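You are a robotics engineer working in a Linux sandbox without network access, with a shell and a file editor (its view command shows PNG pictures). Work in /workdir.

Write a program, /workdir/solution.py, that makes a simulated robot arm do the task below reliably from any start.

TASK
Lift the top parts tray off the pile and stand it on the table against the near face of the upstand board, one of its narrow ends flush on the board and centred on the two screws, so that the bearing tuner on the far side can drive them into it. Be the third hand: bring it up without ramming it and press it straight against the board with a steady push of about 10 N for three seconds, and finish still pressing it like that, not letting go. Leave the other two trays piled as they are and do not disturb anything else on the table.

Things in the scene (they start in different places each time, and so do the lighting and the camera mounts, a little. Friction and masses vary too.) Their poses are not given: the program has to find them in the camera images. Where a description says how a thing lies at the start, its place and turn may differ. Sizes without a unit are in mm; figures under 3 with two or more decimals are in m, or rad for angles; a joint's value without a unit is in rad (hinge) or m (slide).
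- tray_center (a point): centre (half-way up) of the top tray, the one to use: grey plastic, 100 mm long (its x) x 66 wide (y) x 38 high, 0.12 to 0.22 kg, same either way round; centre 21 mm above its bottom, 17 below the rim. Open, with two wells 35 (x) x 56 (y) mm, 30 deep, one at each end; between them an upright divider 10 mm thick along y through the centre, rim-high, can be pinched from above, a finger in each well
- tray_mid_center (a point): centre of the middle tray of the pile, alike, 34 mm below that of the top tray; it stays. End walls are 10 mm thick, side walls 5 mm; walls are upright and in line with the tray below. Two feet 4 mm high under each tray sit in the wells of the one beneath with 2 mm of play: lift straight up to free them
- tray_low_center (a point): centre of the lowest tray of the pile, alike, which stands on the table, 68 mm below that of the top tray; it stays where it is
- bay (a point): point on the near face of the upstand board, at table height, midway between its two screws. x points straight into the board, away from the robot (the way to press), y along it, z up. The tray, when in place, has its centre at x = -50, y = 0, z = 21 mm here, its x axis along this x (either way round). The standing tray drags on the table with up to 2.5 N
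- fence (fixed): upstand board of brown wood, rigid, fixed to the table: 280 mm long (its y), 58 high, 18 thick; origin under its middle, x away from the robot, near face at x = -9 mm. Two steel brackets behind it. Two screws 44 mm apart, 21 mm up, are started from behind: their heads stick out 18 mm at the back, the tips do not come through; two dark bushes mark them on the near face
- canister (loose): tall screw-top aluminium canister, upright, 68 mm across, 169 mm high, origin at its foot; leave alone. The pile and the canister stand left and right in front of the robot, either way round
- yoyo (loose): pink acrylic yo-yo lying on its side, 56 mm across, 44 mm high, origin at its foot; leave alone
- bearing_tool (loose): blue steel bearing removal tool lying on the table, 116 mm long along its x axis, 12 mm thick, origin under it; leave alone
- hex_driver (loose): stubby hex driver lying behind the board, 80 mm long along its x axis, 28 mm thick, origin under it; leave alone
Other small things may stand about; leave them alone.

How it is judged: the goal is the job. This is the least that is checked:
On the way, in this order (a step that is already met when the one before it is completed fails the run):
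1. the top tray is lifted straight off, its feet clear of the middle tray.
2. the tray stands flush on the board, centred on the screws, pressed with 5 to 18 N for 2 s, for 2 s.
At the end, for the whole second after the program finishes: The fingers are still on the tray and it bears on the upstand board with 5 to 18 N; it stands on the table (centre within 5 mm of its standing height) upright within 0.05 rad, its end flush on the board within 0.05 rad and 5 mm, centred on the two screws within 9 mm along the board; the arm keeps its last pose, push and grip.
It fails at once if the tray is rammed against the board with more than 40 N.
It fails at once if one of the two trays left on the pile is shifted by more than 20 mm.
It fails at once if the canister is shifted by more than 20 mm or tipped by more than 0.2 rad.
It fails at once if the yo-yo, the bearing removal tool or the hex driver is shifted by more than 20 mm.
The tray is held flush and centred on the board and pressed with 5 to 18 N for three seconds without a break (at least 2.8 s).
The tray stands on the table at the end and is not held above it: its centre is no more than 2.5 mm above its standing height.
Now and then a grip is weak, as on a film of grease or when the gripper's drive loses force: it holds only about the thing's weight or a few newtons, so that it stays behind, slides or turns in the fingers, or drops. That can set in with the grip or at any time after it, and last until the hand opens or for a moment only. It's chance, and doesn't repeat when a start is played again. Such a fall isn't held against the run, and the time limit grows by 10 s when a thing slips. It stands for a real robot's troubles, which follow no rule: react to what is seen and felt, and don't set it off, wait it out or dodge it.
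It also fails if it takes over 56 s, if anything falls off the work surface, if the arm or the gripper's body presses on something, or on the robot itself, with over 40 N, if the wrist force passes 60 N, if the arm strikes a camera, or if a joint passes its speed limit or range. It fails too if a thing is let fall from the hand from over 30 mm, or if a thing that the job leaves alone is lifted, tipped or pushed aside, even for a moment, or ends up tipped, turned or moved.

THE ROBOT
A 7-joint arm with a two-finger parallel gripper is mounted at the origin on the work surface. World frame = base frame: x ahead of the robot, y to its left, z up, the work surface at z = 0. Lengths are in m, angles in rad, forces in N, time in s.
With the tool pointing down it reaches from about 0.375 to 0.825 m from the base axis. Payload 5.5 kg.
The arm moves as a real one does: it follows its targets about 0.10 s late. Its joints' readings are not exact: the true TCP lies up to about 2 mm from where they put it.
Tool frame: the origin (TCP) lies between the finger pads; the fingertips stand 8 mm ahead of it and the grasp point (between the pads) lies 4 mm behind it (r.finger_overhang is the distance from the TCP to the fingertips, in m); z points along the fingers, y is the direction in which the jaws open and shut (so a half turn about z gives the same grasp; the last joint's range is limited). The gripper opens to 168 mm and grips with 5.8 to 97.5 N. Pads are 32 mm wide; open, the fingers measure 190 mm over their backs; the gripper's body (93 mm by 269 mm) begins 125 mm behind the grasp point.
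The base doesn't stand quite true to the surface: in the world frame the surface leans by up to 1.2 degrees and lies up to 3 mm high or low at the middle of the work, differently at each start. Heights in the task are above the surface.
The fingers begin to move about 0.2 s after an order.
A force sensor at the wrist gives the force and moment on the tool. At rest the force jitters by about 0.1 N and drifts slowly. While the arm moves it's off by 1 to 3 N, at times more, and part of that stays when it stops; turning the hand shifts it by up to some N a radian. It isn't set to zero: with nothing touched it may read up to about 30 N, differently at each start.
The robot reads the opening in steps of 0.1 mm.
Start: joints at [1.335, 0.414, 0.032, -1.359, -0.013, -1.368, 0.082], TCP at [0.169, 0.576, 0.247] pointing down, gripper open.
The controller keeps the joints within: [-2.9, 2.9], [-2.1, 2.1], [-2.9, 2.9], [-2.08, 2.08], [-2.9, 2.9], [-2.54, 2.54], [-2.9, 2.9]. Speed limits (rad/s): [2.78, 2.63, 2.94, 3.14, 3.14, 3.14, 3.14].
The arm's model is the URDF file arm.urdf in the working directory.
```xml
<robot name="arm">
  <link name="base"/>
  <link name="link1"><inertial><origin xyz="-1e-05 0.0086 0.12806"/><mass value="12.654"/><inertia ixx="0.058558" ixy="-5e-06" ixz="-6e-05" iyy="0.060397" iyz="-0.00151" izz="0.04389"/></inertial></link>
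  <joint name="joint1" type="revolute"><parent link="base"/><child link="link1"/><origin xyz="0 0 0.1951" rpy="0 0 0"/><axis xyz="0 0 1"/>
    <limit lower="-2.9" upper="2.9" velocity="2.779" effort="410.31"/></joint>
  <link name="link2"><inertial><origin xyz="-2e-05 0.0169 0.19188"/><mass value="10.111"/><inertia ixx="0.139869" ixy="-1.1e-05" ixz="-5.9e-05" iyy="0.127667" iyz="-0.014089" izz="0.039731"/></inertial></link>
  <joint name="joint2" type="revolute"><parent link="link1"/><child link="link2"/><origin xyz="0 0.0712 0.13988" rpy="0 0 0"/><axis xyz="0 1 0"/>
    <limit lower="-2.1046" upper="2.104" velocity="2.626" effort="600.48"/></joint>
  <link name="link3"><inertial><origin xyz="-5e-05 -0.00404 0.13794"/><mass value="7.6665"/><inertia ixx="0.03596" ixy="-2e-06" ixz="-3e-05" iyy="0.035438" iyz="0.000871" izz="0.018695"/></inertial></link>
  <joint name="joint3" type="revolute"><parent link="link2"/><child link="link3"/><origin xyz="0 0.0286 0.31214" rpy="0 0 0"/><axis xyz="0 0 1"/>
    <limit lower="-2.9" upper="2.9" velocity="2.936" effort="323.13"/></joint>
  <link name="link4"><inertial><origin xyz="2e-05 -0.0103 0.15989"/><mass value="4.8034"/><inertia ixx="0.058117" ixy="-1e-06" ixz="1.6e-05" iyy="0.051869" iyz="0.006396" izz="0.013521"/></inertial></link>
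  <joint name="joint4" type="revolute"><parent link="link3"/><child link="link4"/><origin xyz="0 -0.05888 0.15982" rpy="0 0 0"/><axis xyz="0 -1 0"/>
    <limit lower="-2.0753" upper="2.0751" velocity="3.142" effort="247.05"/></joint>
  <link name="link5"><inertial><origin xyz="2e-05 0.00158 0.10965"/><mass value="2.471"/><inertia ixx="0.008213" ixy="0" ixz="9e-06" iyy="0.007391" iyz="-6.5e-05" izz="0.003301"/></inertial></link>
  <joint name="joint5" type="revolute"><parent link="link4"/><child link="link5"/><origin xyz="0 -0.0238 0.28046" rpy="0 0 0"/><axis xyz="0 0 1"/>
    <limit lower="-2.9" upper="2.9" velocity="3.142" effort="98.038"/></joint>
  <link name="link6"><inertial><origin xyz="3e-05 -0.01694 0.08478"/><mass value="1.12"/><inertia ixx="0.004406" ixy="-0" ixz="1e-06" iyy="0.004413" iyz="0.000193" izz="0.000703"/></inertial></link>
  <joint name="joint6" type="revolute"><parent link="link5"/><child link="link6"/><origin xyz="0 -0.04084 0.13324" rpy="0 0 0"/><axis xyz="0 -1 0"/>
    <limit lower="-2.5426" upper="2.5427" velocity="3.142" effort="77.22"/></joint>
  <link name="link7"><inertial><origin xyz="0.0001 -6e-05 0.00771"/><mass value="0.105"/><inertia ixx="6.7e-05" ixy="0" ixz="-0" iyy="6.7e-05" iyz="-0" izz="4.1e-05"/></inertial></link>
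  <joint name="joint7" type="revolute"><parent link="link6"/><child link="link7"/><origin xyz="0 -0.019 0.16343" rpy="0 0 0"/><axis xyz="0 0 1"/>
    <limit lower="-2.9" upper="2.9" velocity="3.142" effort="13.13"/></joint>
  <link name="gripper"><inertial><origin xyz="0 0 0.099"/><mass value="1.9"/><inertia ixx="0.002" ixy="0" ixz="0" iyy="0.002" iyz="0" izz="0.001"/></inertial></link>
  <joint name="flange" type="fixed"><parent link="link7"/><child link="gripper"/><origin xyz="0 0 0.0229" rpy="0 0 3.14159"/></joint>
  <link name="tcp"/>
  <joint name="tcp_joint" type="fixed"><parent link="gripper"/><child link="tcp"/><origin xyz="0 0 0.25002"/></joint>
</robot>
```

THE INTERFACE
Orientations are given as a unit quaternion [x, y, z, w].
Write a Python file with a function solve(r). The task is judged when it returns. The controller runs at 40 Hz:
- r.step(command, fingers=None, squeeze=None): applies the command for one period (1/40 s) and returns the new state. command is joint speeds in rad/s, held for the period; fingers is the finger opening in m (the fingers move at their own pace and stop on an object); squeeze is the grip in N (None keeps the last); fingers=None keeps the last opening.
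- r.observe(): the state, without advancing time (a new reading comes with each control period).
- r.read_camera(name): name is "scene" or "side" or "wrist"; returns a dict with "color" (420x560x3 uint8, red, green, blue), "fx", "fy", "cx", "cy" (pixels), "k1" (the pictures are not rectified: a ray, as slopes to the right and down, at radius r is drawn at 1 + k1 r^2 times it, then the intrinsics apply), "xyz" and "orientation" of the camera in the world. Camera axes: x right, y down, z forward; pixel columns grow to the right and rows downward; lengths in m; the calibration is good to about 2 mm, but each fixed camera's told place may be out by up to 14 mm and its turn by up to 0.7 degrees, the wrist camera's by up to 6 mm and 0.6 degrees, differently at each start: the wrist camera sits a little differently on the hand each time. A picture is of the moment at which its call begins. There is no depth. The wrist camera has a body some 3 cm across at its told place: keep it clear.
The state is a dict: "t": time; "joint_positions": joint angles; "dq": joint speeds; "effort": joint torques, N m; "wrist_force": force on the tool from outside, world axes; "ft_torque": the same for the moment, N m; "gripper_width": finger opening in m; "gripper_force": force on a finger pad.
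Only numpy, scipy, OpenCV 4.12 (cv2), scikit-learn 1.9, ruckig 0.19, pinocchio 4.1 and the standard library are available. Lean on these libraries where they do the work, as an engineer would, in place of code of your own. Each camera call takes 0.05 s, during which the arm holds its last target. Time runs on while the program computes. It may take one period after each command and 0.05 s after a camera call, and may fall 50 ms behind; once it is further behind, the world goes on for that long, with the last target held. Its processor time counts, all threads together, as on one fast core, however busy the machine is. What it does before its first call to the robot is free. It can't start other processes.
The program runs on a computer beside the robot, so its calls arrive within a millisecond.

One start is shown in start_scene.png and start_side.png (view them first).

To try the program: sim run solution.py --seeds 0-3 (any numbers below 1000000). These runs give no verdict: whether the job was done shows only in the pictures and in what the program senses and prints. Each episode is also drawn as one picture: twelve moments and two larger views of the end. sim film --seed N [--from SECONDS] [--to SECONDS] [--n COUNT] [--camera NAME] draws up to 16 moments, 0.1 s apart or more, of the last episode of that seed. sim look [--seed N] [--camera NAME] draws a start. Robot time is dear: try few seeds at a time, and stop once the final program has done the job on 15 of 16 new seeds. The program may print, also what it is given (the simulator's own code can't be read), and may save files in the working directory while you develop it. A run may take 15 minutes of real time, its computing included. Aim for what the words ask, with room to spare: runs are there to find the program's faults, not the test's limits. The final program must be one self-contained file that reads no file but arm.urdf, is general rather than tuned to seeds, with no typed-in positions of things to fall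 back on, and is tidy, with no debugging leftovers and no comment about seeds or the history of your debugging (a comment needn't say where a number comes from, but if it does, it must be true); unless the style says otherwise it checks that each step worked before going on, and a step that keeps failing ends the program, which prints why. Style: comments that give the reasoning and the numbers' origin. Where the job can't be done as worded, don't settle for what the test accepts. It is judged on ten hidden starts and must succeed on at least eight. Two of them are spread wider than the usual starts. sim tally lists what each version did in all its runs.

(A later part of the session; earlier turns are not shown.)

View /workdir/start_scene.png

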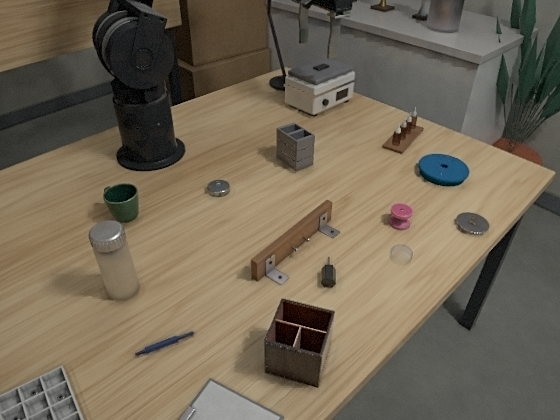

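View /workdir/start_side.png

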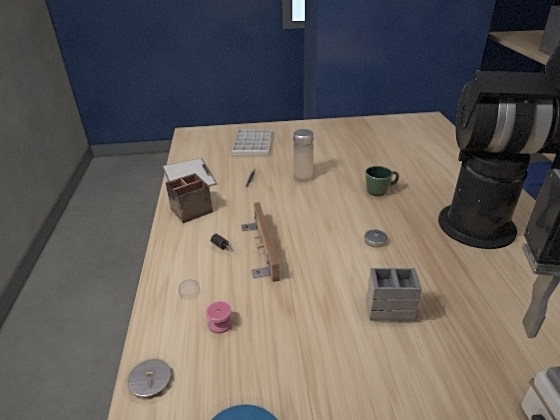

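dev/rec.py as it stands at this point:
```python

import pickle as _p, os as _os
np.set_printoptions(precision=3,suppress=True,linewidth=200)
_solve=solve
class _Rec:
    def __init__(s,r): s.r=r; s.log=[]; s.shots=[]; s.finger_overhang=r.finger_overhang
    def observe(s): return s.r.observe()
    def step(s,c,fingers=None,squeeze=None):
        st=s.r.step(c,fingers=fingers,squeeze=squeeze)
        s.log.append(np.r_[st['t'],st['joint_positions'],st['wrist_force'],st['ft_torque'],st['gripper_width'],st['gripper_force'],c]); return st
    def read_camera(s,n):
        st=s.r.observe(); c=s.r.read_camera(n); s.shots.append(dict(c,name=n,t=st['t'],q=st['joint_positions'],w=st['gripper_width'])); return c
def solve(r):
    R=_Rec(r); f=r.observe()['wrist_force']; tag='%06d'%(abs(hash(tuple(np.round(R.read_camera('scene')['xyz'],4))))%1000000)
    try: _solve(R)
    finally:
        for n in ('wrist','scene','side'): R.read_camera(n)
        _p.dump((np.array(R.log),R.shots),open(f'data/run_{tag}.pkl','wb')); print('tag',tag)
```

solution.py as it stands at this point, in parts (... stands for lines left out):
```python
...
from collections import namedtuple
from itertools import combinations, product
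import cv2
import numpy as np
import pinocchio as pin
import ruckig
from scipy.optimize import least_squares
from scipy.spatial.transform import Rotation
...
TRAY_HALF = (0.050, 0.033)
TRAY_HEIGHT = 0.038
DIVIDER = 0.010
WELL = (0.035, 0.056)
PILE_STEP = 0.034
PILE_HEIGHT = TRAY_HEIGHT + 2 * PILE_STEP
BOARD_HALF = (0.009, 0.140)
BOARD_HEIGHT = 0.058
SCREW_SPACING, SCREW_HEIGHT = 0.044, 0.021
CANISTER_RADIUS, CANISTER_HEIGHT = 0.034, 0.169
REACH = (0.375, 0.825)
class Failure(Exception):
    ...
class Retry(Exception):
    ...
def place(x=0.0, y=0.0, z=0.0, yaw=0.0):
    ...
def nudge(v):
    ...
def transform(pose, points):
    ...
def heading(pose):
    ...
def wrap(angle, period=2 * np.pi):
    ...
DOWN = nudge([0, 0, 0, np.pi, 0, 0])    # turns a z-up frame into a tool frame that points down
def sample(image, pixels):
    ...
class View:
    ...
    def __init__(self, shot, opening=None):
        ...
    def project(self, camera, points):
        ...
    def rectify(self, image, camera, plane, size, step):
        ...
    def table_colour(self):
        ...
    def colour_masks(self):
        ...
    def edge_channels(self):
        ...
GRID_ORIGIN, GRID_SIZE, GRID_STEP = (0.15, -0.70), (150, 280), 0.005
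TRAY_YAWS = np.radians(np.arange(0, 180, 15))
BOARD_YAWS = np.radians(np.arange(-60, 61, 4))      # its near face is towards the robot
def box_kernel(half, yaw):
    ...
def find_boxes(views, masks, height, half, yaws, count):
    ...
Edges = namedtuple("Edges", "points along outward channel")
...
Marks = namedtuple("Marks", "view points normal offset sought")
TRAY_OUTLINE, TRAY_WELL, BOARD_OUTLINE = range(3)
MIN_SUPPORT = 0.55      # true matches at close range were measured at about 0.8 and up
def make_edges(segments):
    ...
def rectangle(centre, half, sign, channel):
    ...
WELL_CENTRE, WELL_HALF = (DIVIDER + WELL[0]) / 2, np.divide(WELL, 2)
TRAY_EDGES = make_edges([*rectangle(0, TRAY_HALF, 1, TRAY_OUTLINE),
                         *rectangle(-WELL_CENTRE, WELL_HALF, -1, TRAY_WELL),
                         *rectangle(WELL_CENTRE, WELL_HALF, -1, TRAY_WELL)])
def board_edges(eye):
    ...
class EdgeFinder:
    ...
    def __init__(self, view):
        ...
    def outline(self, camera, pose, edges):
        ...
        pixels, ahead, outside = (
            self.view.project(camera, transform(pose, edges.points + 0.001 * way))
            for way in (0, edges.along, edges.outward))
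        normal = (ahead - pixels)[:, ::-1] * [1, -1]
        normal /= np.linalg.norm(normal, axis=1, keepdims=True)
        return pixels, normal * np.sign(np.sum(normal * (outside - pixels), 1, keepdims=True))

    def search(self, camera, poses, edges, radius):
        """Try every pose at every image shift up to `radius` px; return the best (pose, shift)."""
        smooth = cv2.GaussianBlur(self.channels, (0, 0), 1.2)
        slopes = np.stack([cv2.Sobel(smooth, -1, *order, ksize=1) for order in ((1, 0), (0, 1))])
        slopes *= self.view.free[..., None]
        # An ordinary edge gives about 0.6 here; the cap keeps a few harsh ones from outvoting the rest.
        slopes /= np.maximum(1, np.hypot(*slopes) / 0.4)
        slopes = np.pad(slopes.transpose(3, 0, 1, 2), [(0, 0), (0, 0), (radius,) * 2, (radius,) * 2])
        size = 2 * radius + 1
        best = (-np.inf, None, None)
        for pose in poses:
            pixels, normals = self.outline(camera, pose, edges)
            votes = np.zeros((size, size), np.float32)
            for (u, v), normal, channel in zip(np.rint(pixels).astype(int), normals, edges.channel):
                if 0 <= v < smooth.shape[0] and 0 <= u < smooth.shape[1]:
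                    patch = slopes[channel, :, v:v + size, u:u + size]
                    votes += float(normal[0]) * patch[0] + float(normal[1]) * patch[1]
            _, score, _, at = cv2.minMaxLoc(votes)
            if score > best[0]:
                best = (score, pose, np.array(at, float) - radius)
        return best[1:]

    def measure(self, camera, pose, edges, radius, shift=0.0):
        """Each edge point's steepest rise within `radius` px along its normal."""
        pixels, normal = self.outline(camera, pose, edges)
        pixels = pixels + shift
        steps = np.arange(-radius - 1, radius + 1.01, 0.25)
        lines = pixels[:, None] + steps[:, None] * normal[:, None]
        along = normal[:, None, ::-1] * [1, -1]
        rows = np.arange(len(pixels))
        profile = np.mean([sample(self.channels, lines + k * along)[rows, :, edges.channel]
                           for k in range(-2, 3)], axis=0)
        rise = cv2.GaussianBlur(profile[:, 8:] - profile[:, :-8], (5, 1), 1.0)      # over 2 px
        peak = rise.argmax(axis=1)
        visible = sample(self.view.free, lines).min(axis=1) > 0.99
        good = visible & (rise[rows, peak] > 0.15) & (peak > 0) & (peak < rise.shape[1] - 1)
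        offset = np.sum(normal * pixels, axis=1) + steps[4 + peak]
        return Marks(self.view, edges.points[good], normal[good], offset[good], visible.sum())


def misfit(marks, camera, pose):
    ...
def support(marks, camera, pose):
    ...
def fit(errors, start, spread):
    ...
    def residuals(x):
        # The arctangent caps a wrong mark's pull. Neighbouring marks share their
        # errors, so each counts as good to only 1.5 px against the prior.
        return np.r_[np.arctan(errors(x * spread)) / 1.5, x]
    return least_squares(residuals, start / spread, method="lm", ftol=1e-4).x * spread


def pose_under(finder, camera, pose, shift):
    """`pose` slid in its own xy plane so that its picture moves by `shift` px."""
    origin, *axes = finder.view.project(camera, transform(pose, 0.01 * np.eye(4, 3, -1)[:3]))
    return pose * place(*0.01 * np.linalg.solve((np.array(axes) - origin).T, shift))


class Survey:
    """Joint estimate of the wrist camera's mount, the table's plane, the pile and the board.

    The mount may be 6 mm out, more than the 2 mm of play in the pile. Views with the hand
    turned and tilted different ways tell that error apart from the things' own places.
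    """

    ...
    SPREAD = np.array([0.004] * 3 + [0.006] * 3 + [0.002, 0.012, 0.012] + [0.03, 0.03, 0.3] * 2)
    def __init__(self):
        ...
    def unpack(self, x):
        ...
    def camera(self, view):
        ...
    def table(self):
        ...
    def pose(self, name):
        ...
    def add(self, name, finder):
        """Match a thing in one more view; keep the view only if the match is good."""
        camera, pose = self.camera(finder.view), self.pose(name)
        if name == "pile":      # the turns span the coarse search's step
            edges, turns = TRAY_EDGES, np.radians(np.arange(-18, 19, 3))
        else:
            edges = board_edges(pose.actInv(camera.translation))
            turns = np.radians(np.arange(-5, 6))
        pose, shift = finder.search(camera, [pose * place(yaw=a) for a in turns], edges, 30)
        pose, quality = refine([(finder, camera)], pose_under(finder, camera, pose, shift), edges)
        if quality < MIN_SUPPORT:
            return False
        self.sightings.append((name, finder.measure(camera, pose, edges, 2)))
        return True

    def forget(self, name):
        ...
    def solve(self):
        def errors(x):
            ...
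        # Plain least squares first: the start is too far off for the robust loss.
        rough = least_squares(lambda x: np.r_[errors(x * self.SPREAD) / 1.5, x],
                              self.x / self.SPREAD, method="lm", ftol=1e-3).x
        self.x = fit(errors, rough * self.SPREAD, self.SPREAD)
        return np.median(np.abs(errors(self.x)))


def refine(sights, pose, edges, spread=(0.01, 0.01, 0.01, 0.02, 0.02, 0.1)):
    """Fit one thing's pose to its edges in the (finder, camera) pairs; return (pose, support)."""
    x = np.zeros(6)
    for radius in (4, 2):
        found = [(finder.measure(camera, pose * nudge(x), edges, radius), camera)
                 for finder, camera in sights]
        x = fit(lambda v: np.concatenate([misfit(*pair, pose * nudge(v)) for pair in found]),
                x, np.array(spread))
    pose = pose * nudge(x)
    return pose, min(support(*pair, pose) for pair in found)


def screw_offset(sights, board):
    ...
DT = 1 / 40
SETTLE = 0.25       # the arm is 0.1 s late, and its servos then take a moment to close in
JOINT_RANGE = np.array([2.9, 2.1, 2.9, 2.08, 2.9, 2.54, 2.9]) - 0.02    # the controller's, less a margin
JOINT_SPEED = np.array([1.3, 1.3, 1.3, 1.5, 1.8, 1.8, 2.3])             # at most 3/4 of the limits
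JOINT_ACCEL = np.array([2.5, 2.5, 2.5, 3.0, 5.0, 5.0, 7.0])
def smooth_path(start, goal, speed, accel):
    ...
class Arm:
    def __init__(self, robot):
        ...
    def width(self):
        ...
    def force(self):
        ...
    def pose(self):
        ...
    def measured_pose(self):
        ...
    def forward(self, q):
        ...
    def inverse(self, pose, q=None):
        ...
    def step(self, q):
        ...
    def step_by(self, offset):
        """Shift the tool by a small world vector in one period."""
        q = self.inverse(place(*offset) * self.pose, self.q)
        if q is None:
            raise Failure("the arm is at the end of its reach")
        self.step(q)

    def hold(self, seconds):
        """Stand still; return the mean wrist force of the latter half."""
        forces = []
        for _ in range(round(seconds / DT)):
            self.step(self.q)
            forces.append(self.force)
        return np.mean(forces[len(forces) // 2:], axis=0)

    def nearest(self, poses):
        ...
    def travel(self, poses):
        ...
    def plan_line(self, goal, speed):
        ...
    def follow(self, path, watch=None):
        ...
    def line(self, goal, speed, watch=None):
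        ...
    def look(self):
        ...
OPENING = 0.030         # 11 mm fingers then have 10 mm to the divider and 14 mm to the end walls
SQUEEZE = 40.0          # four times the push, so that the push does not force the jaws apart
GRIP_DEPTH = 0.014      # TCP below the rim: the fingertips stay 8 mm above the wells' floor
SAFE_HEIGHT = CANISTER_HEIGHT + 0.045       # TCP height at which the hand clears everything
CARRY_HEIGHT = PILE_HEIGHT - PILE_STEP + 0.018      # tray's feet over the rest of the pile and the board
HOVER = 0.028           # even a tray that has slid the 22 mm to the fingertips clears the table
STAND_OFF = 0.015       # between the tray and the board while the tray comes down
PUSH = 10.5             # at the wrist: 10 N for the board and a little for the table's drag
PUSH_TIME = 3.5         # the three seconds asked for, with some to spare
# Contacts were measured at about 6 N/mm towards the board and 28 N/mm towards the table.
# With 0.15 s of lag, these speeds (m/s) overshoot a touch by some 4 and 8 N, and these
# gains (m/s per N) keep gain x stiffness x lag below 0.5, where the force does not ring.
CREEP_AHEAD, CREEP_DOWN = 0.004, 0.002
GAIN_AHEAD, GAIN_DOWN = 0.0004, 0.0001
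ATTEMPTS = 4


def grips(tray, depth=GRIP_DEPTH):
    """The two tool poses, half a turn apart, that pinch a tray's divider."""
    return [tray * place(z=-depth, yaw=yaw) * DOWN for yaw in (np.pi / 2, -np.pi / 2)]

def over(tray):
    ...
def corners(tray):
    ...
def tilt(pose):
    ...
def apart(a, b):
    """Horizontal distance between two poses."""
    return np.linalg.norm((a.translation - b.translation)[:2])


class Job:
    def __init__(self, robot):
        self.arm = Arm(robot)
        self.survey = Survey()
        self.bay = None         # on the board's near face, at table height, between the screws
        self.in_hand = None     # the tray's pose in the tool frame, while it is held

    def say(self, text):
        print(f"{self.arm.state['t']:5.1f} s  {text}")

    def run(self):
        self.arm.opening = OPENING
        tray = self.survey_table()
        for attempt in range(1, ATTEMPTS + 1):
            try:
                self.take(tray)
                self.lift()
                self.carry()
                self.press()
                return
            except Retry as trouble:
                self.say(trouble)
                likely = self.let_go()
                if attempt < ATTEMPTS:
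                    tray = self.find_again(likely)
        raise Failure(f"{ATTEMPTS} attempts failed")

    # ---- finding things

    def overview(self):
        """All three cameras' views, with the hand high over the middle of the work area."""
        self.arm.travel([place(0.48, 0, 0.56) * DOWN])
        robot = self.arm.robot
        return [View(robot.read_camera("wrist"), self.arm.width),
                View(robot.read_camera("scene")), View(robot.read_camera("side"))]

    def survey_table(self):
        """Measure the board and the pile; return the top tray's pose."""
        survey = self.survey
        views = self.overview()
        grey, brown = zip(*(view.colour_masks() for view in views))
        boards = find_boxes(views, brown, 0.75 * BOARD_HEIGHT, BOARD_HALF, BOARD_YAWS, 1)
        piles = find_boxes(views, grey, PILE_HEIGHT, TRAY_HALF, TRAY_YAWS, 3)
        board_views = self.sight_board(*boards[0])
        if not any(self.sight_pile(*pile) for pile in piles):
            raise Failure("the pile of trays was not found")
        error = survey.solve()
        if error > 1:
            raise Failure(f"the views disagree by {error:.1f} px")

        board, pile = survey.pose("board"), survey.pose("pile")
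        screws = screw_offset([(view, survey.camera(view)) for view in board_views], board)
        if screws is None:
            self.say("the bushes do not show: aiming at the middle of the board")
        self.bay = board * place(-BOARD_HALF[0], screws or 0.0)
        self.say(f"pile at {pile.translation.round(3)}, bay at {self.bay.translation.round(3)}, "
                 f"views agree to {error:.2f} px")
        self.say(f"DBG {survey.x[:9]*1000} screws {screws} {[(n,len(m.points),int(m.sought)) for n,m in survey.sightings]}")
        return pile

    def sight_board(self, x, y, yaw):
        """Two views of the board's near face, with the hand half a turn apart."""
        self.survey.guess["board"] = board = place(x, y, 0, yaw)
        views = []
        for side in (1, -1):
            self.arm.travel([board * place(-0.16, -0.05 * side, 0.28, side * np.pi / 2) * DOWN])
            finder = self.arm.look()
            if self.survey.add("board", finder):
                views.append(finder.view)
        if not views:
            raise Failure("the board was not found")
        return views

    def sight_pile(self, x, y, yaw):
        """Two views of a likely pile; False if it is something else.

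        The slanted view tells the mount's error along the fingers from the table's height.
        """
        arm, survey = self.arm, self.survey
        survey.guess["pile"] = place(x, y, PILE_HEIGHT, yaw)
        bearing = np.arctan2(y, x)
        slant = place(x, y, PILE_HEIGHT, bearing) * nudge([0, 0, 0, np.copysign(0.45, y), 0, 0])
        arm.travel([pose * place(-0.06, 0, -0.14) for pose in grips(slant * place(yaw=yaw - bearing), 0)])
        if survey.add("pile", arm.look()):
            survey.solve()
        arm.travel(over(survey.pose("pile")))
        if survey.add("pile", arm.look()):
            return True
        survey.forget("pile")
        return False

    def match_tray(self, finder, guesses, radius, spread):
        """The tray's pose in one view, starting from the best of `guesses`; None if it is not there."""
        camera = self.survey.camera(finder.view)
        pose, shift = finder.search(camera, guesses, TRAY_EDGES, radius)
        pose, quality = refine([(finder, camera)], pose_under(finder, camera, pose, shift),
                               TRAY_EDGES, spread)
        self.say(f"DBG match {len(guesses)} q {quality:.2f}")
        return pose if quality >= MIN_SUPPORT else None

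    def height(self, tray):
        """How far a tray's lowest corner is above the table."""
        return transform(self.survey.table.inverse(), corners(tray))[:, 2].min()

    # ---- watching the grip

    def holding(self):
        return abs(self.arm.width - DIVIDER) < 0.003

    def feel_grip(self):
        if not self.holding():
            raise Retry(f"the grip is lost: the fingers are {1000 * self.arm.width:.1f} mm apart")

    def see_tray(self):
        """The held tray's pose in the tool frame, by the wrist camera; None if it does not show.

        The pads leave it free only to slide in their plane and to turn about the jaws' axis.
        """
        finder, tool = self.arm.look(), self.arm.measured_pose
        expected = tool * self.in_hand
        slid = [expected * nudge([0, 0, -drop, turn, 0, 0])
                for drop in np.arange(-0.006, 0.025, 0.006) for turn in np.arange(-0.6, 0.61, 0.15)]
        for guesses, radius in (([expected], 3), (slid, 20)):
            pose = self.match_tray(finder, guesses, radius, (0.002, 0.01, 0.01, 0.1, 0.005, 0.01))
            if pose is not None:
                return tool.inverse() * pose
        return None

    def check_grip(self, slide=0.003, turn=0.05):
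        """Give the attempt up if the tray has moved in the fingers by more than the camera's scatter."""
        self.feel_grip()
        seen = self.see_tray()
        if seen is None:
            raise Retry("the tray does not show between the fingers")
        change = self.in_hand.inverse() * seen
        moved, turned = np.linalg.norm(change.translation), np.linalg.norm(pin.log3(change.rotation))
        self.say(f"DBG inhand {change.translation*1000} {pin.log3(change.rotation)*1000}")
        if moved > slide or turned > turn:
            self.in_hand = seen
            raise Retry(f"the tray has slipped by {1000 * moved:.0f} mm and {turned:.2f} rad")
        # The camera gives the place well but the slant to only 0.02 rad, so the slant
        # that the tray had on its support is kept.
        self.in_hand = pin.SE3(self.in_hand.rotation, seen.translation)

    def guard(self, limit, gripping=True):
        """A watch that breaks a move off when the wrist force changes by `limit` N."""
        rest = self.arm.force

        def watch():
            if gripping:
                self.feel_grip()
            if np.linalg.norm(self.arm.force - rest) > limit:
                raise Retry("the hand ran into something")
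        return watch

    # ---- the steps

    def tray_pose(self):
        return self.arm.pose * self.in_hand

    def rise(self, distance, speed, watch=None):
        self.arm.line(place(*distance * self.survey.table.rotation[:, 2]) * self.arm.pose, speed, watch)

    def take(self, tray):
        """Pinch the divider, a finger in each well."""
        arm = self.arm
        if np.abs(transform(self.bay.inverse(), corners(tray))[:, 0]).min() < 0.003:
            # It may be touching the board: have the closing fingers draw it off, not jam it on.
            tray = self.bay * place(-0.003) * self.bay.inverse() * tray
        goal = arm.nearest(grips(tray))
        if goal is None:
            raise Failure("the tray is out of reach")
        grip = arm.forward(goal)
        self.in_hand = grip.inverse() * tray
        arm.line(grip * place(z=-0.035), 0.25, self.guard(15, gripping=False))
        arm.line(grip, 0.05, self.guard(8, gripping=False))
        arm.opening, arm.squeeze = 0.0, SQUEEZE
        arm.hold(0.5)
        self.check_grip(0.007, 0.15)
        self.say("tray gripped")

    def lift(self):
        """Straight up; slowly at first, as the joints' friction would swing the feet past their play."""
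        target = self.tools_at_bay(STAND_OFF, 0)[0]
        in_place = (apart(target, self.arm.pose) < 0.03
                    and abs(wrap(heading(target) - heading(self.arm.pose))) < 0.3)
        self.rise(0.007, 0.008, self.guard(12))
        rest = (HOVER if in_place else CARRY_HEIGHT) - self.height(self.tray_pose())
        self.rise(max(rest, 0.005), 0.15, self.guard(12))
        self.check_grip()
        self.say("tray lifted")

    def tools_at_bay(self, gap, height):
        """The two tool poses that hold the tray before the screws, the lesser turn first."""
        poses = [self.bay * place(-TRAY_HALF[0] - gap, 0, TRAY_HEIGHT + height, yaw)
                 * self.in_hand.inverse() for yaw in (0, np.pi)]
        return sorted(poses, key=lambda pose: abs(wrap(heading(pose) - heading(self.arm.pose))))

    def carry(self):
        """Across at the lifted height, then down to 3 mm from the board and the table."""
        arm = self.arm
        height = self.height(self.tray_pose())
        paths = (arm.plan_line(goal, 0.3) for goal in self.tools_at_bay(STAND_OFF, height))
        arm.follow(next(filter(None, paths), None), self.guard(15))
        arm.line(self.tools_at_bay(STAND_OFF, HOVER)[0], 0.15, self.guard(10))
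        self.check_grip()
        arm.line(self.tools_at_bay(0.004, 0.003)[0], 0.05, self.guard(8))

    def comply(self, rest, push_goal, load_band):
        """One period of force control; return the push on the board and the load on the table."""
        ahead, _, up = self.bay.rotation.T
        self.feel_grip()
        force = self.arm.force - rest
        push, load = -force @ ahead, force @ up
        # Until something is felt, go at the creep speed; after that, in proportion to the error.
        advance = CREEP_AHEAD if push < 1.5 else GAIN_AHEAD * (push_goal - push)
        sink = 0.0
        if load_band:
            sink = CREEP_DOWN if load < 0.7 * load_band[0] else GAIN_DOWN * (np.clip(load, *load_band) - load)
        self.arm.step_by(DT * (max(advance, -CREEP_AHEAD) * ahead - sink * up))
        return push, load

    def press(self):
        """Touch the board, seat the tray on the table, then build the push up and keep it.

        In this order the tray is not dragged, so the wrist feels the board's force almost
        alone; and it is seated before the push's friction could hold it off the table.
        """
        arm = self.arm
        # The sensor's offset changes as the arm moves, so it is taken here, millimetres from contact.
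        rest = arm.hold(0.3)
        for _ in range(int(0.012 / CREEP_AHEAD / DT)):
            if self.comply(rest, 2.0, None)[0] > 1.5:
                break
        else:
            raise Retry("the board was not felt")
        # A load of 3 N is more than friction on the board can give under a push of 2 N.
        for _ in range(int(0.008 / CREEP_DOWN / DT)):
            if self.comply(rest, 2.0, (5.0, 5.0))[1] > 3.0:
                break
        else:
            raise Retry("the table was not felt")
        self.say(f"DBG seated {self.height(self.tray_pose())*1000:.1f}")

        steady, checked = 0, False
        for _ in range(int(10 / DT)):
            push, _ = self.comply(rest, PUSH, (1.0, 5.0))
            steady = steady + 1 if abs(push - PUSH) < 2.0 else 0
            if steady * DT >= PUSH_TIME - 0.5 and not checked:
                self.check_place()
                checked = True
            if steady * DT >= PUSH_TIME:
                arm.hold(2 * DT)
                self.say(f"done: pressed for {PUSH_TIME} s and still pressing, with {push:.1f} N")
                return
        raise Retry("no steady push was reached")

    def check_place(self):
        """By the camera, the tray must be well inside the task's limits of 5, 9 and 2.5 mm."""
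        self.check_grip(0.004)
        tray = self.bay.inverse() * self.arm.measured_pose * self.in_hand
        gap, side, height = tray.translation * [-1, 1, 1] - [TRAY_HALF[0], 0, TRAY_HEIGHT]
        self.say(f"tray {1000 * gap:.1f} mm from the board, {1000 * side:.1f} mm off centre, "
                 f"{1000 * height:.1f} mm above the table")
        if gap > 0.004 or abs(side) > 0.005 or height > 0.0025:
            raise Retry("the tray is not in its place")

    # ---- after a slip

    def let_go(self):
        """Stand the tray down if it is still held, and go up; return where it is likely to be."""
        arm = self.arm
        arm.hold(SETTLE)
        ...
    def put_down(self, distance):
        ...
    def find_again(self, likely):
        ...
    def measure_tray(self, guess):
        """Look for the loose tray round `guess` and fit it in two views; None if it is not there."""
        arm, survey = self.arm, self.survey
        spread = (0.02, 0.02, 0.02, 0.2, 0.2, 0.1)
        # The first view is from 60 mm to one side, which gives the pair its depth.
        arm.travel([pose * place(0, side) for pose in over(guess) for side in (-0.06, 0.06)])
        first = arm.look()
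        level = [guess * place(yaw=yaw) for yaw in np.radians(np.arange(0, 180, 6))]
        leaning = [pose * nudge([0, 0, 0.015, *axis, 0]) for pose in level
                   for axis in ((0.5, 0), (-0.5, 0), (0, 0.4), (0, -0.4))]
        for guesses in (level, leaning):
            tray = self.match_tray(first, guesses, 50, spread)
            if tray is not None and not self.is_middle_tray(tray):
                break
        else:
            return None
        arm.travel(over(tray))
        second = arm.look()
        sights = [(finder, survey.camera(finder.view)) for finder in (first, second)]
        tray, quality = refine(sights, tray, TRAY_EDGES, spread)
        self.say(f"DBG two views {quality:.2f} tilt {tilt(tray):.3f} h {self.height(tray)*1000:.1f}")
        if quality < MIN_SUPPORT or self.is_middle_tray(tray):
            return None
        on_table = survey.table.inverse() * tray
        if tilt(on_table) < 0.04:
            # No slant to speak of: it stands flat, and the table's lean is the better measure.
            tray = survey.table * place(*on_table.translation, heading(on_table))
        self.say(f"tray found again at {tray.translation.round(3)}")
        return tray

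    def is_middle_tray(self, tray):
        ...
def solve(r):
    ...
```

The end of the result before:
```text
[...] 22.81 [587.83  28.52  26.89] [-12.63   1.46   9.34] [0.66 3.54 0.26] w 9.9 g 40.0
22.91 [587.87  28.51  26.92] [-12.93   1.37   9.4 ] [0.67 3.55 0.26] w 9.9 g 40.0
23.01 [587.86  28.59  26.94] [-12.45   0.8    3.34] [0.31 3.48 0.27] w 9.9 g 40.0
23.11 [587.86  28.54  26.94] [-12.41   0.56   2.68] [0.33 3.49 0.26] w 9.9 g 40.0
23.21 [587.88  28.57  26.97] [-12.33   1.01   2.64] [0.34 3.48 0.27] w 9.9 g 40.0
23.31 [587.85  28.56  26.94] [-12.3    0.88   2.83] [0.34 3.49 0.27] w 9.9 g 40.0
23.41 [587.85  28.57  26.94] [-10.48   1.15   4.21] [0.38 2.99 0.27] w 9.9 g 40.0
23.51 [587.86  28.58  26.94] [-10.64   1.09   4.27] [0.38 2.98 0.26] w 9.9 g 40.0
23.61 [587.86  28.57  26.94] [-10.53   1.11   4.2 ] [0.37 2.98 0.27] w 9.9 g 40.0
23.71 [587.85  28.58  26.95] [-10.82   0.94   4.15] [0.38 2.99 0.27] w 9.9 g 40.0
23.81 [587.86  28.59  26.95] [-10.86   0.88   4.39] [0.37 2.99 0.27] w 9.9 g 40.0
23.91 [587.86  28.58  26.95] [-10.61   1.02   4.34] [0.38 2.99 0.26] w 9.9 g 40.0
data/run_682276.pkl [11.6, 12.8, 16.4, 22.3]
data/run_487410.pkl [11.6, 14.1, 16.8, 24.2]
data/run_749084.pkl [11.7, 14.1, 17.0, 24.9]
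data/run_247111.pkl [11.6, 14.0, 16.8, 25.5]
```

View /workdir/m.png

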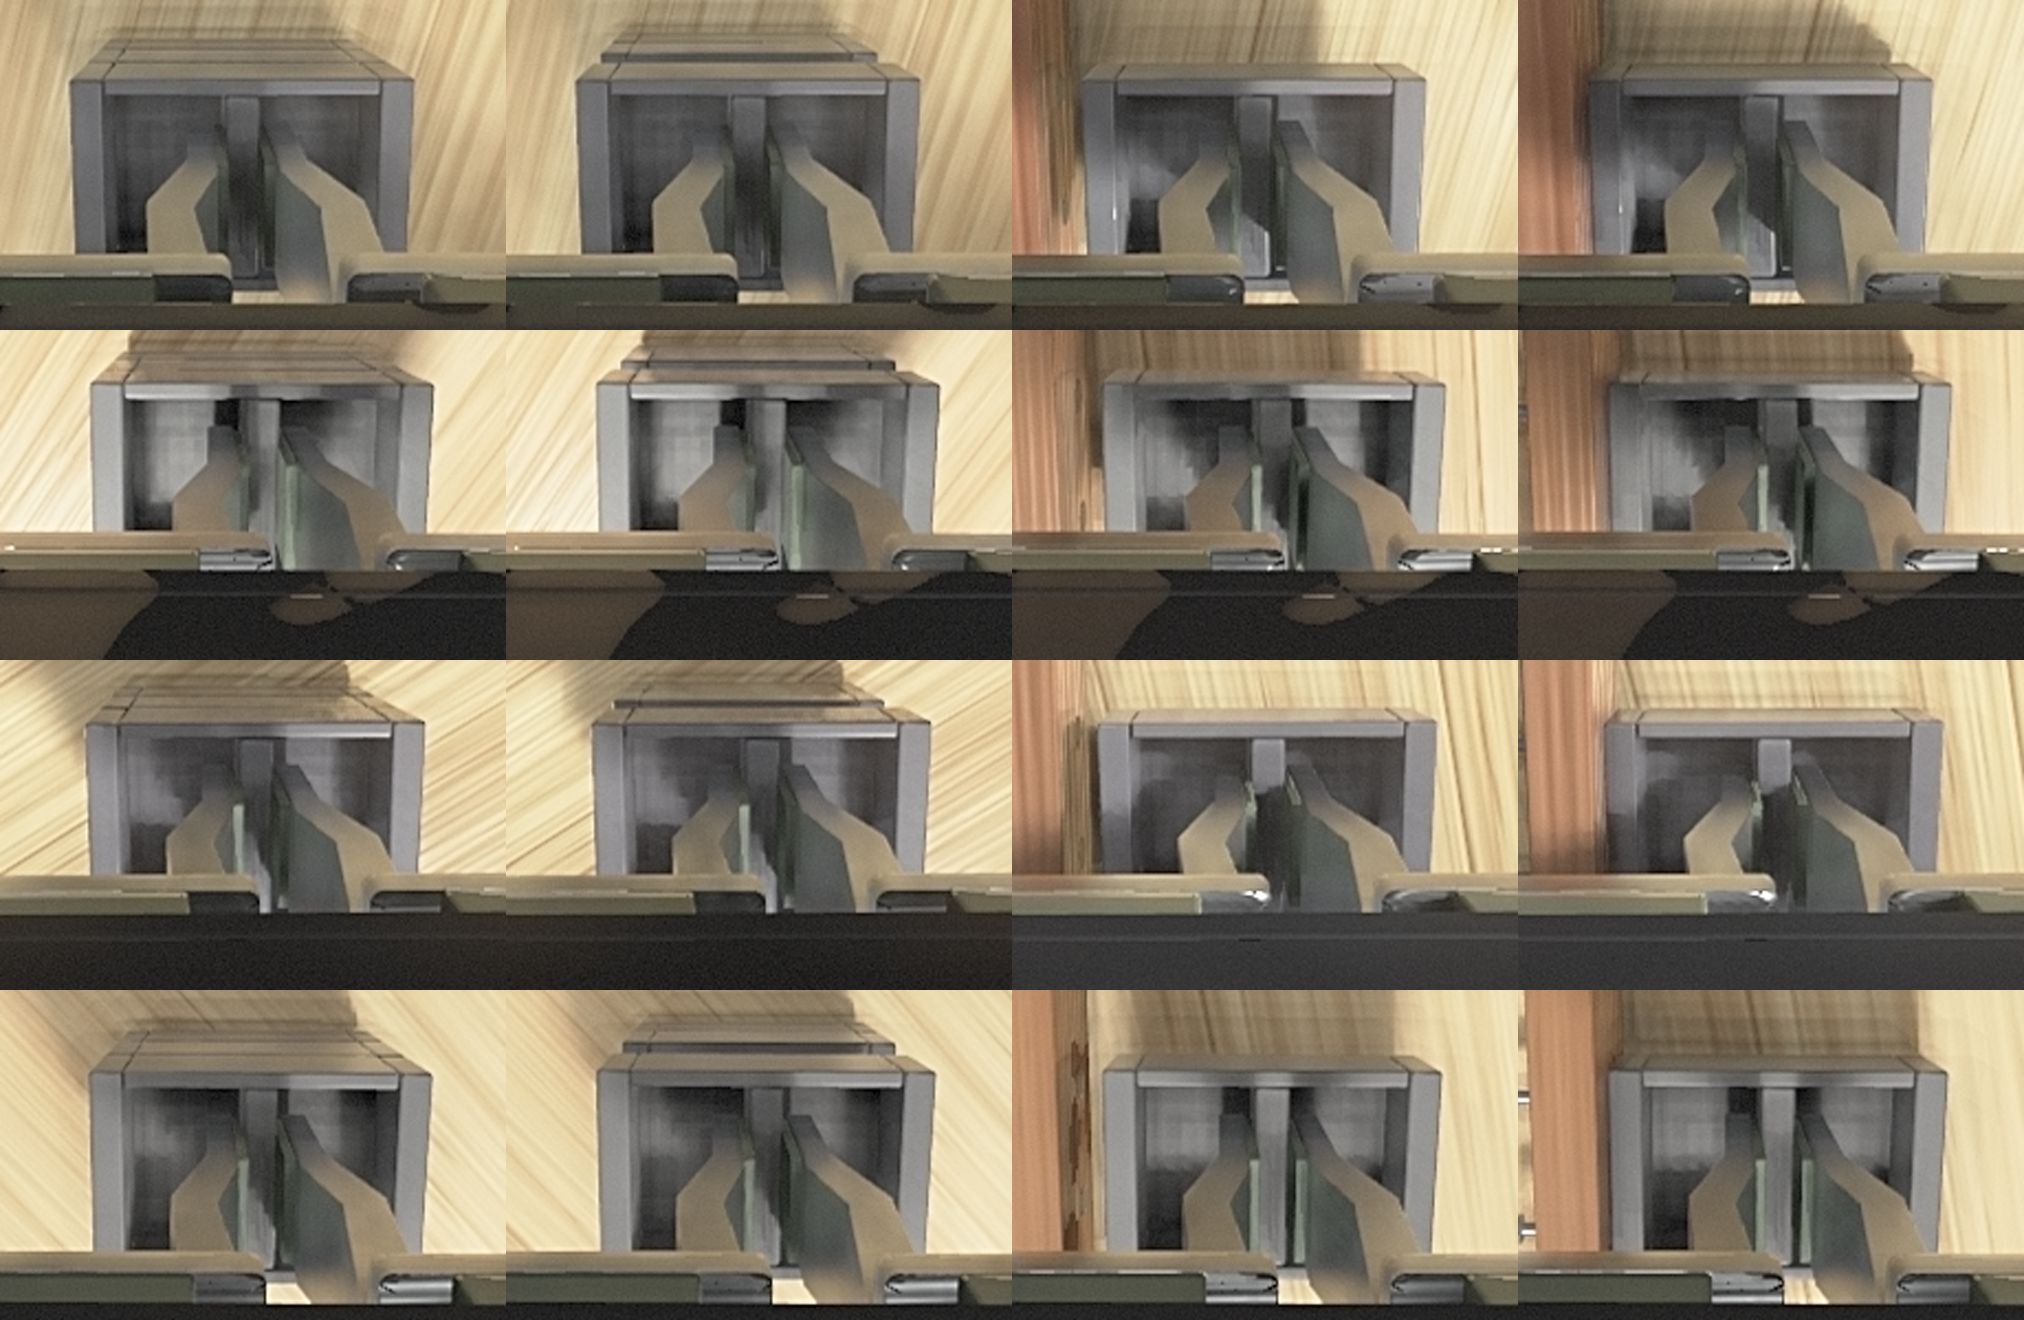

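```bash
cd /workdir; cat > dev/stiff.py <<'E'
import sys,pickle,glob,numpy as np,pinocchio as pin,cv2
np.set_printoptions(precision=2,suppress=True,linewidth=200)
m=pin.buildModelFromUrdf('arm.urdf'); d=m.createData(); f=m.getFrameId('tcp')
for fn in glob.glob('data/run_*'):
    L,S=pickle.load(open(fn,'rb')); tq=S[0]['q']+np.cumsum(L[:,16:23],0)/40
    t0=[s['t'] for s in S if s['name']=='wrist' and s['w']<0.015][2]; i=np.searchsorted(L[:,0],t0)
    F=L[-10:,8:11].mean(0)-L[i-4:i,8:11].mean(0); J=pin.computeFrameJacobian(m,d,L[-1,1:8],f,pin.LOCAL_WORLD_ALIGNED)[:3]
    print(fn,F,'tau',J.T@F,'err mrad',(L[-10:,1:8]-tq[-10:]).mean(0)*1000, 'gmin',L[L[:,14]<0.0105][3:,15].min())
L,S=pickle.load(open('data/run_247111.pkl','rb')); w=[s for s in S if s['name']=='wrist' and s['w']<0.015]
for s in w[:4]:
    a=s['color'][215:235].astype(float).mean(0); x=a[:,0]-a[:,2]; print(x[226:238].round(),x[380:392].round())
E
python3 dev/stiff.py
```

```text
data/run_487410.pkl [-9.51 -0.73  8.75] tau [ 0.7  -2.53 -0.61 -3.51  0.53 -4.11 -0.  ] err mrad [-1.07  4.53 -0.31  3.57  0.49  0.58 -1.3 ] gmin 39.96212303638458
data/run_247111.pkl [-10.16   0.74   3.59] tau [ 0.72  0.97 -0.18 -5.83  0.85 -4.36 -0.  ] err mrad [-0.73  4.74 -0.12  2.54  0.42  1.16 -1.34] gmin 15.932964384555817
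data/run_749084.pkl [-9.68  2.52  5.43] tau [ 1.39 -0.43  0.42 -4.7   1.12 -4.22  0.  ] err mrad [ 0.25 -0.41  0.08 -0.48  0.11 -1.46  0.3 ] gmin 39.9565190076828
data/run_682276.pkl [-10.25  -2.83   2.93] tau [-0.43  1.39 -1.4  -6.05  0.09 -4.66  0.  ] err mrad [ 0.19 -0.46  0.22 -1.04  0.45 -3.33 -0.09] gmin 39.98838186264038
data/run_244774.pkl [-10.91   3.19   3.27] tau [ 1.34  1.33  0.43 -6.34  1.18 -4.84  0.  ] err mrad [ 0.36 -0.42 -0.08 -1.17  0.34 -3.47  0.03] gmin 39.99706506729126
[68. 66. 62. 54. 43. 29. 17.  9.  5.  3.  2.  2.] [ 2.  3.  5.  9. 17. 28. 40. 49. 54. 56. 57. 57.]
[69. 68. 66. 60. 51. 37. 24. 13.  7.  4.  2.  2.] [ 3.  5. 11. 19. 30. 41. 49. 53. 55. 55. 55. 55.]
[51. 50. 47. 43. 36. 26. 17. 10.  5.  3.  3.  2.] [ 4.  6. 11. 20. 30. 41. 50. 55. 58. 60. 62. 64.]
[53. 45. 38. 31. 24. 17. 11.  7.  4.  4.  3.  3.] [ 4.  6. 11. 20. 31. 43. 52. 57. 58. 57. 56. 56.]
```

```bash
cd /workdir; python3 - <<'E'
s=open('solution.py').read()
def rep(a,b):
    global s
    assert s.count(a)==1,(s.count(a),a); s=s.replace(a,b)
def between(a,b,new):
    global s
    i=s.index(a); j=s.index(b,i); s=s[:i]+new+s[j:]
between("def pose_under(","class Survey",'''def slide_for(view, camera, pose, shift):
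    """The (x, y) by which to slide `pose` in its own plane for its picture to move by `shift` px."""
    origin, *axes = view.project(camera, transform(pose, 0.01 * np.eye(3, k=-1)))
    return 0.01 * np.linalg.solve((np.array(axes) - origin).T, shift)


''')
rep('''        pose, shift = finder.search(camera, [pose * place(yaw=a) for a in turns], edges, 30)
        pose, quality = refine([(finder, camera)], pose_under(finder, camera, pose, shift), edges)
''','''        pose, slide = finder.search(camera, [pose * place(yaw=a) for a in turns], edges, 30)
        pose, quality = refine([(finder, camera)], pose * place(*slide), edges,
                               (0.01, 0.01, 0.01, 0.02, 0.02, 0.1))
''')
rep("def refine(sights, pose, edges, spread=(0.01, 0.01, 0.01, 0.02, 0.02, 0.1)):","def refine(sights, pose, edges, spread):")
between("def slide_for(","class Survey","")
rep('''up to `radius` px; return the best (pose, shift)."""''','''up to `radius` px.

        Returns the best pose, and the (x, y) slide in its own plane that gives the best shift.
        """''')
rep('''        return best[1:]
''','''        _, pose, shift = best
        origin, *axes = self.view.project(camera, transform(pose, 0.01 * np.eye(3, k=-1)))
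        return pose, 0.01 * np.linalg.solve((np.array(axes) - origin).T, shift)
''')
rep("edges, radius, shift=0.0):","edges, radius):"); rep("        pixels = pixels + shift\n","")
between("    def match_tray(","    def height(",'''    def match_tray(self, finder, guesses, radius, spread):
        """The tray's pose in one view, starting from the best of `guesses`; None if it is not there."""
        camera = self.survey.camera(finder.view)
        pose, slide = finder.search(camera, guesses, TRAY_EDGES, radius)
        slide = np.clip(slide, -3 * np.array(spread[:2]), 3 * np.array(spread[:2]))
        pose, quality = refine([(finder, camera)], pose * place(*slide), TRAY_EDGES, spread)
        self.say(f"DBG match {len(guesses)} q {quality:.2f}")
        return pose if quality >= MIN_SUPPORT else None

''')
between("    def see_tray(","    def guard(",'''    def see_tray(self, across=PINCHED):
        """The held tray's pose in the tool frame, by the wrist camera; None if it does not show.

        The pads leave it free only to slide in their plane and to turn about the jaws' axis.
        `across` is how uncertain its place along that axis is.
        """
        finder, tool = self.arm.look(), self.arm.measured_pose
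        expected = tool * self.in_hand
        slid = [expected * nudge([0, 0, -drop, turn, 0, 0])
                for drop in np.arange(-0.006, 0.025, 0.006) for turn in np.arange(-0.6, 0.61, 0.15)]
        for guesses, radius in (([expected], 3), (slid, 20)):
            pose = self.match_tray(finder, guesses, radius, (across, 0.01, 0.01, 0.1, 0.005, 0.01))
            if pose is not None:
                return tool.inverse() * pose
        return None

    def check_grip(self, slide=0.004, turn=0.05, across=PINCHED):
        """Give the attempt up if the tray has moved in the fingers by more than the camera's scatter."""
        self.feel_grip()
        seen = self.see_tray(across)
        if seen is None:
            raise Retry("the tray does not show between the fingers")
        change = self.in_hand.inverse() * seen
        moved, turned = np.linalg.norm(change.translation), np.linalg.norm(pin.log3(change.rotation))
        self.say(f"DBG inhand {change.translation*1000} {pin.log3(change.rotation)*1000}")
        if moved > slide or turned > turn:
            self.in_hand = seen
            raise Retry(f"the tray has slipped by {1000 * moved:.0f} mm and {turned:.2f} rad")
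        # The camera gives the place well but the slant to only 0.02 rad, so the slant
        # that the tray had on its support is kept.
        self.in_hand = pin.SE3(self.in_hand.rotation, seen.translation)

''')
rep("self.check_grip(0.007, 0.15)","self.check_grip(slide=0.007, turn=0.15, across=0.003)")
between("# Contacts were measured","ATTEMPTS",'''# Contacts were measured at about 6 N/mm towards the board and 28 N/mm towards the table.
# With 0.15 s of lag, these speeds (m/s) overshoot a touch by some 4 and 8 N.
CREEP_AHEAD, CREEP_DOWN = 0.004, 0.002
FORCE_RATE = 2.0        # 1/s; rate x lag is 0.3, so the force loop does not ring
PINCHED = 0.0001        # how far a pinched tray can shift along the jaws' axis: hardly at all
''')
between("    def comply(","    # ---- after a slip",'''    def contact(self, rest):
        """The push on the board and the load on the table, in N, and a check of the grip."""
        self.feel_grip()
        force = self.bay.rotation.T @ (self.arm.force - rest)
        return -force[0], force[2]

    def seat(self):
        """Touch the board lightly, then sink onto the table; return the force reading at rest.

        In this order the tray is not dragged, so the wrist feels the board's force almost
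        alone; and it stands before the full push's friction could hold it off the table.
        """
        arm = self.arm
        ahead, _, up = self.bay.rotation.T
        # The sensor's offset changes as the arm moves, so it is taken here, millimetres from contact.
        rest = arm.hold(0.3)
        for _ in range(int(0.012 / CREEP_AHEAD / DT)):
            arm.step_by(DT * CREEP_AHEAD * ahead)
            if self.contact(rest)[0] > 1.5:
                break
        else:
            raise Retry("the board was not felt")
        for _ in range(int(0.010 / CREEP_DOWN / DT)):
            push, load = self.contact(rest)
            if load > 2.0 + 0.5 * max(push, 0):     # more than friction on the board accounts for
                self.say(f"DBG seated {self.height(self.tray_pose())*1000:.1f}")
                return rest
            advance = np.clip(FORCE_RATE * (2.5 - push) / 6000, -CREEP_AHEAD, CREEP_AHEAD)     # 6 N/mm
            arm.step_by(DT * (advance * ahead - CREEP_DOWN * up))
        raise Retry("the table was not felt")

    def press(self, rest):
        """Build the push up and keep it, with a light load that keeps the tray on the table."""
        arm = self.arm
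        ahead, _, up = self.bay.rotation.T
        steady, checked = 0, False
        for _ in range(int(12 / DT)):
            push, load = self.contact(rest)
            arm.add_force(FORCE_RATE * DT * ((PUSH - push) * ahead + (load - np.clip(load, 1, 5)) * up))
            # Under a heavy load the table's friction could take part of the push: that time does not count.
            steady = steady + 1 if abs(push - PUSH) < 2 and load < 10 else 0
            if steady * DT >= 0.5 and not checked:
                self.check_place()
                checked = True
            if steady * DT >= PUSH_TIME:
                arm.hold(2 * DT)
                self.say(f"done: pressed for {PUSH_TIME} s and still pressing, with {push:.1f} N DBG load {load:.1f}")
                return
        raise Retry("no steady push was reached")

    def check_place(self):
        """By the camera, the tray must be inside the task's limits, with room for the camera's error."""
        self.check_grip(slide=0.006)
        tray = self.bay.inverse() * self.arm.measured_pose * self.in_hand
        gap, side = -tray.translation[0] - TRAY_HALF[0], tray.translation[1]
        self.say(f"tray {1000 * gap:.1f} mm from the board and {1000 * side:.1f} mm off centre")
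        if gap > 0.004 or abs(side) > 0.005:
            raise Retry("the tray is not in its place")

''')
rep("                self.press()\n","                self.press(self.seat())\n")
rep('''        self.check_grip()
        arm.line(self.tools_at_bay(0.004, 0.003)[0], 0.05, self.guard(8))''','''        self.check_grip()
        if not self.taken_level:
            raise Retry("the tray was taken at a slant: standing it down to take it squarely")
        arm.line(self.tools_at_bay(0.004, 0.004)[0], 0.05, self.guard(8))''')
rep("down to 3 mm from","down to 4 mm from")
rep("        grip = arm.forward(goal)\n","        grip = arm.forward(goal)\n        self.taken_level = tilt(self.survey.table.inverse() * tray) < 0.02\n")
rep("while it is held\n","while it is held\n        self.taken_level = True\n")
rep('''    def hold(self, seconds):''','''    def add_force(self, force):
        """Shift the joints' targets so that a blocked tool presses harder by `force` (N, world axes).

        A straight shift of the target would not do: the big joints are much stiffer than the
        wrist, and would turn a push ahead into a larger one downwards.
        """
        jacobian = pin.computeFrameJacobian(self.model, self.data, self.q, self.frame,
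                                            pin.LOCAL_WORLD_ALIGNED)[:3]
        # Joint 6 was measured to give 3.5 mrad under 4.7 N m: 17 times its rated torque per rad.
        # The other joints are taken to scale with their rated torques.
        self.step(self.q + jacobian.T @ force / (17 * self.model.effortLimit))

    def hold(self, seconds):''')
between("        on_table = survey.table","        self.say(f\"tray found",'''        x, y, z = survey.table.actInv(tray.translation)
        if tilt(tray) < 0.12 and min(abs(z - TRAY_HEIGHT), abs(z - PILE_HEIGHT)) < 0.004:
            # At this height it stands flat, and the table's lean is the better measure of its slant.
            tray, _ = refine(sights, survey.table * place(x, y, z, heading(tray)), TRAY_EDGES,
                             (0.01, 0.01, 0.01, 0.001, 0.001, 0.1))
''')
open('solution.py','w').write(s)
r=open('dev/rec.py').read()
r=r.replace("        st=s.r.step(c,fingers","        if s.r.observe()['t']>52 and not getattr(s,'d',0): s.d=1; _p.dump((np.array(s.log),s.shots),open('data/late.pkl','wb'))\n        st=s.r.step(c,fingers")
open('dev/rec.py','w').write(r)
E
mkdir -p data/old; mv data/run_* data/old; cat solution.py dev/rec.py > dev/run.py; sim run dev/run.py --seeds 2-5 | grep -v "DBG match"
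```

```text
seed 2: ran (26.52 s, 0.27 s of it while the program computed)
  peaks (forces smoothed over 0.04 s; joint_speed as a share of its limit): {'wrist_N': 12.72, 'joint_speed': 0.73}
  printed:
      8.4 s  pile at [ 0.453 -0.201  0.103], bay at [ 0.637  0.018 -0.001], views agree to 0.19 px
      8.4 s  DBG [-1.673 -3.363 -4.663 -0.192 -4.33  -2.359 -1.441  5.112 -6.313] screws -0.0005000000000000004 [('board', 140, 140), ('board', 140, 140), ('pile', 121, 138), ('pile', 138, 138)]
     11.5 s  DBG inhand [-0.371  0.063 -0.943] [10.027 -0.232 -2.576]
     11.5 s  tray gripped
     13.9 s  DBG inhand [-0.008 -0.214 -0.631] [ 6.834 -0.233 -1.406]
     13.9 s  tray lifted
     16.7 s  DBG inhand [-0.019  0.136  0.778] [ 4.152  0.115 -1.919]
     20.7 s  DBG seated 0.5
     22.0 s  DBG inhand [-0.038  0.179  0.714] [9.705 0.548 0.957]
     22.0 s  tray -0.1 mm from the board and -0.3 mm off centre
     25.1 s  done: pressed for 3.5 s and still pressing, with 12.1 N DBG load 5.2
    tag 247111
seed 3: ran (26.5 s, 0.28 s of it while the program computed)
  peaks (forces smoothed over 0.04 s; joint_speed as a share of its limit): {'wrist_N': 10.94, 'joint_speed': 0.73}
  printed:
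      8.5 s  pile at [ 0.524 -0.278  0.101], bay at [ 0.705  0.    -0.   ], views agree to 0.21 px
      8.5 s  DBG [ -1.116   1.076  -0.539   3.048   2.622  -0.428  -2.304   4.155 -18.43 ] screws 0.0 [('board', 117, 140), ('board', 130, 140), ('pile', 125, 138), ('pile', 138, 138)]
     11.7 s  DBG inhand [-0.431  0.237 -0.195] [-11.084  -0.123   3.236]
     11.7 s  tray gripped
     14.1 s  DBG inhand [-0.003 -0.049 -0.112] [-16.044  -0.057   4.238]
     14.1 s  tray lifted
     17.0 s  DBG inhand [ 0.042 -0.004  1.058] [-5.43  -0.998  2.357]
     20.6 s  DBG seated 1.0
     21.9 s  DBG inhand [-0.298  0.255 -1.331] [-11.986  -0.113   0.455]
     21.9 s  tray 1.0 mm from the board and 0.1 mm off centre
     25.1 s  done: pressed for 3.5 s and still pressing, with 10.2 N DBG load 4.9
    tag 360300
seed 4: ran (30.4 s, 0.28 s of it while the program computed)
  peaks (forces smoothed over 0.04 s; joint_speed as a share of its limit): {'wrist_N': 21.91, 'joint_speed': 0.73}
  printed:
      8.6 s  pile at [ 0.522 -0.302  0.11 ], bay at [ 0.673 -0.03   0.001], views agree to 0.24 px
      8.6 s  DBG [-0.382  2.608 -6.2    0.968  0.001 -1.102  1.785 -3.305 17.469] screws 0.0 [('board', 139, 140), ('board', 140, 140), ('pile', 131, 138), ('pile', 138, 138)]
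     11.7 s  DBG inhand [-0.789 -0.092 -1.468] [-20.642  -0.295   4.265]
     11.7 s  tray gripped
     14.1 s  DBG inhand [-0.005  0.001  0.076] [-16.237  -0.088   3.839]
     14.1 s  tray lifted
     17.0 s  DBG inhand [ 0.022 -0.262  0.834] [-18.541  -0.659   4.881]
     21.6 s  DBG seated -1.2
     25.9 s  DBG inhand [-0.286  0.198 -0.799] [-10.341  -0.506   3.609]
     25.9 s  tray 1.6 mm from the board and 0.3 mm off centre
     28.9 s  done: pressed for 3.5 s and still pressing, with 10.7 N DBG load 4.0
    tag 749084
seed 5: ran (26.36 s, 0.28 s of it while the program computed)
  peaks (forces smoothed over 0.04 s; joint_speed as a share of its limit): {'wrist_N': 10.6, 'joint_speed': 0.73}
  printed:
      8.5 s  pile at [0.37  0.204 0.108], bay at [0.66  0.114 0.   ], views agree to 0.26 px
      8.5 s  DBG [-2.167  4.056 -4.022 -2.898 -1.896  0.992  0.12   5.22   4.465] screws 0.0 [('board', 136, 140), ('board', 137, 140), ('pile', 115, 138), ('pile', 138, 138)]
     11.6 s  DBG inhand [-0.003 -0.519 -0.606] [ 5.464  0.065 -4.105]
     11.6 s  tray gripped
     14.1 s  DBG inhand [-0.287  0.158 -0.457] [ 4.775 -0.261 -2.982]
     14.1 s  tray lifted
     16.8 s  DBG inhand [ 0.024 -0.5    2.937] [15.088 -0.379 -1.723]
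     20.3 s  DBG seated 1.4
     21.8 s  DBG inhand [ 0.33   0.157 -1.174] [-0.038 -0.701 -2.191]
     21.8 s  tray 0.3 mm from the board and 0.1 mm off centre
     24.9 s  done: pressed for 3.5 s and still pressing, with 10.4 N DBG load 2.0
    tag 487410
seed 2 drawn, picture: /workdir/pics/film_20_2.png
seed 3 drawn, picture: /workdir/pics/film_20_3.png
seed 4 drawn, picture: /workdir/pics/film_20_4.png
seed 5 drawn, picture: /workdir/pics/film_20_5.png
4 run
```

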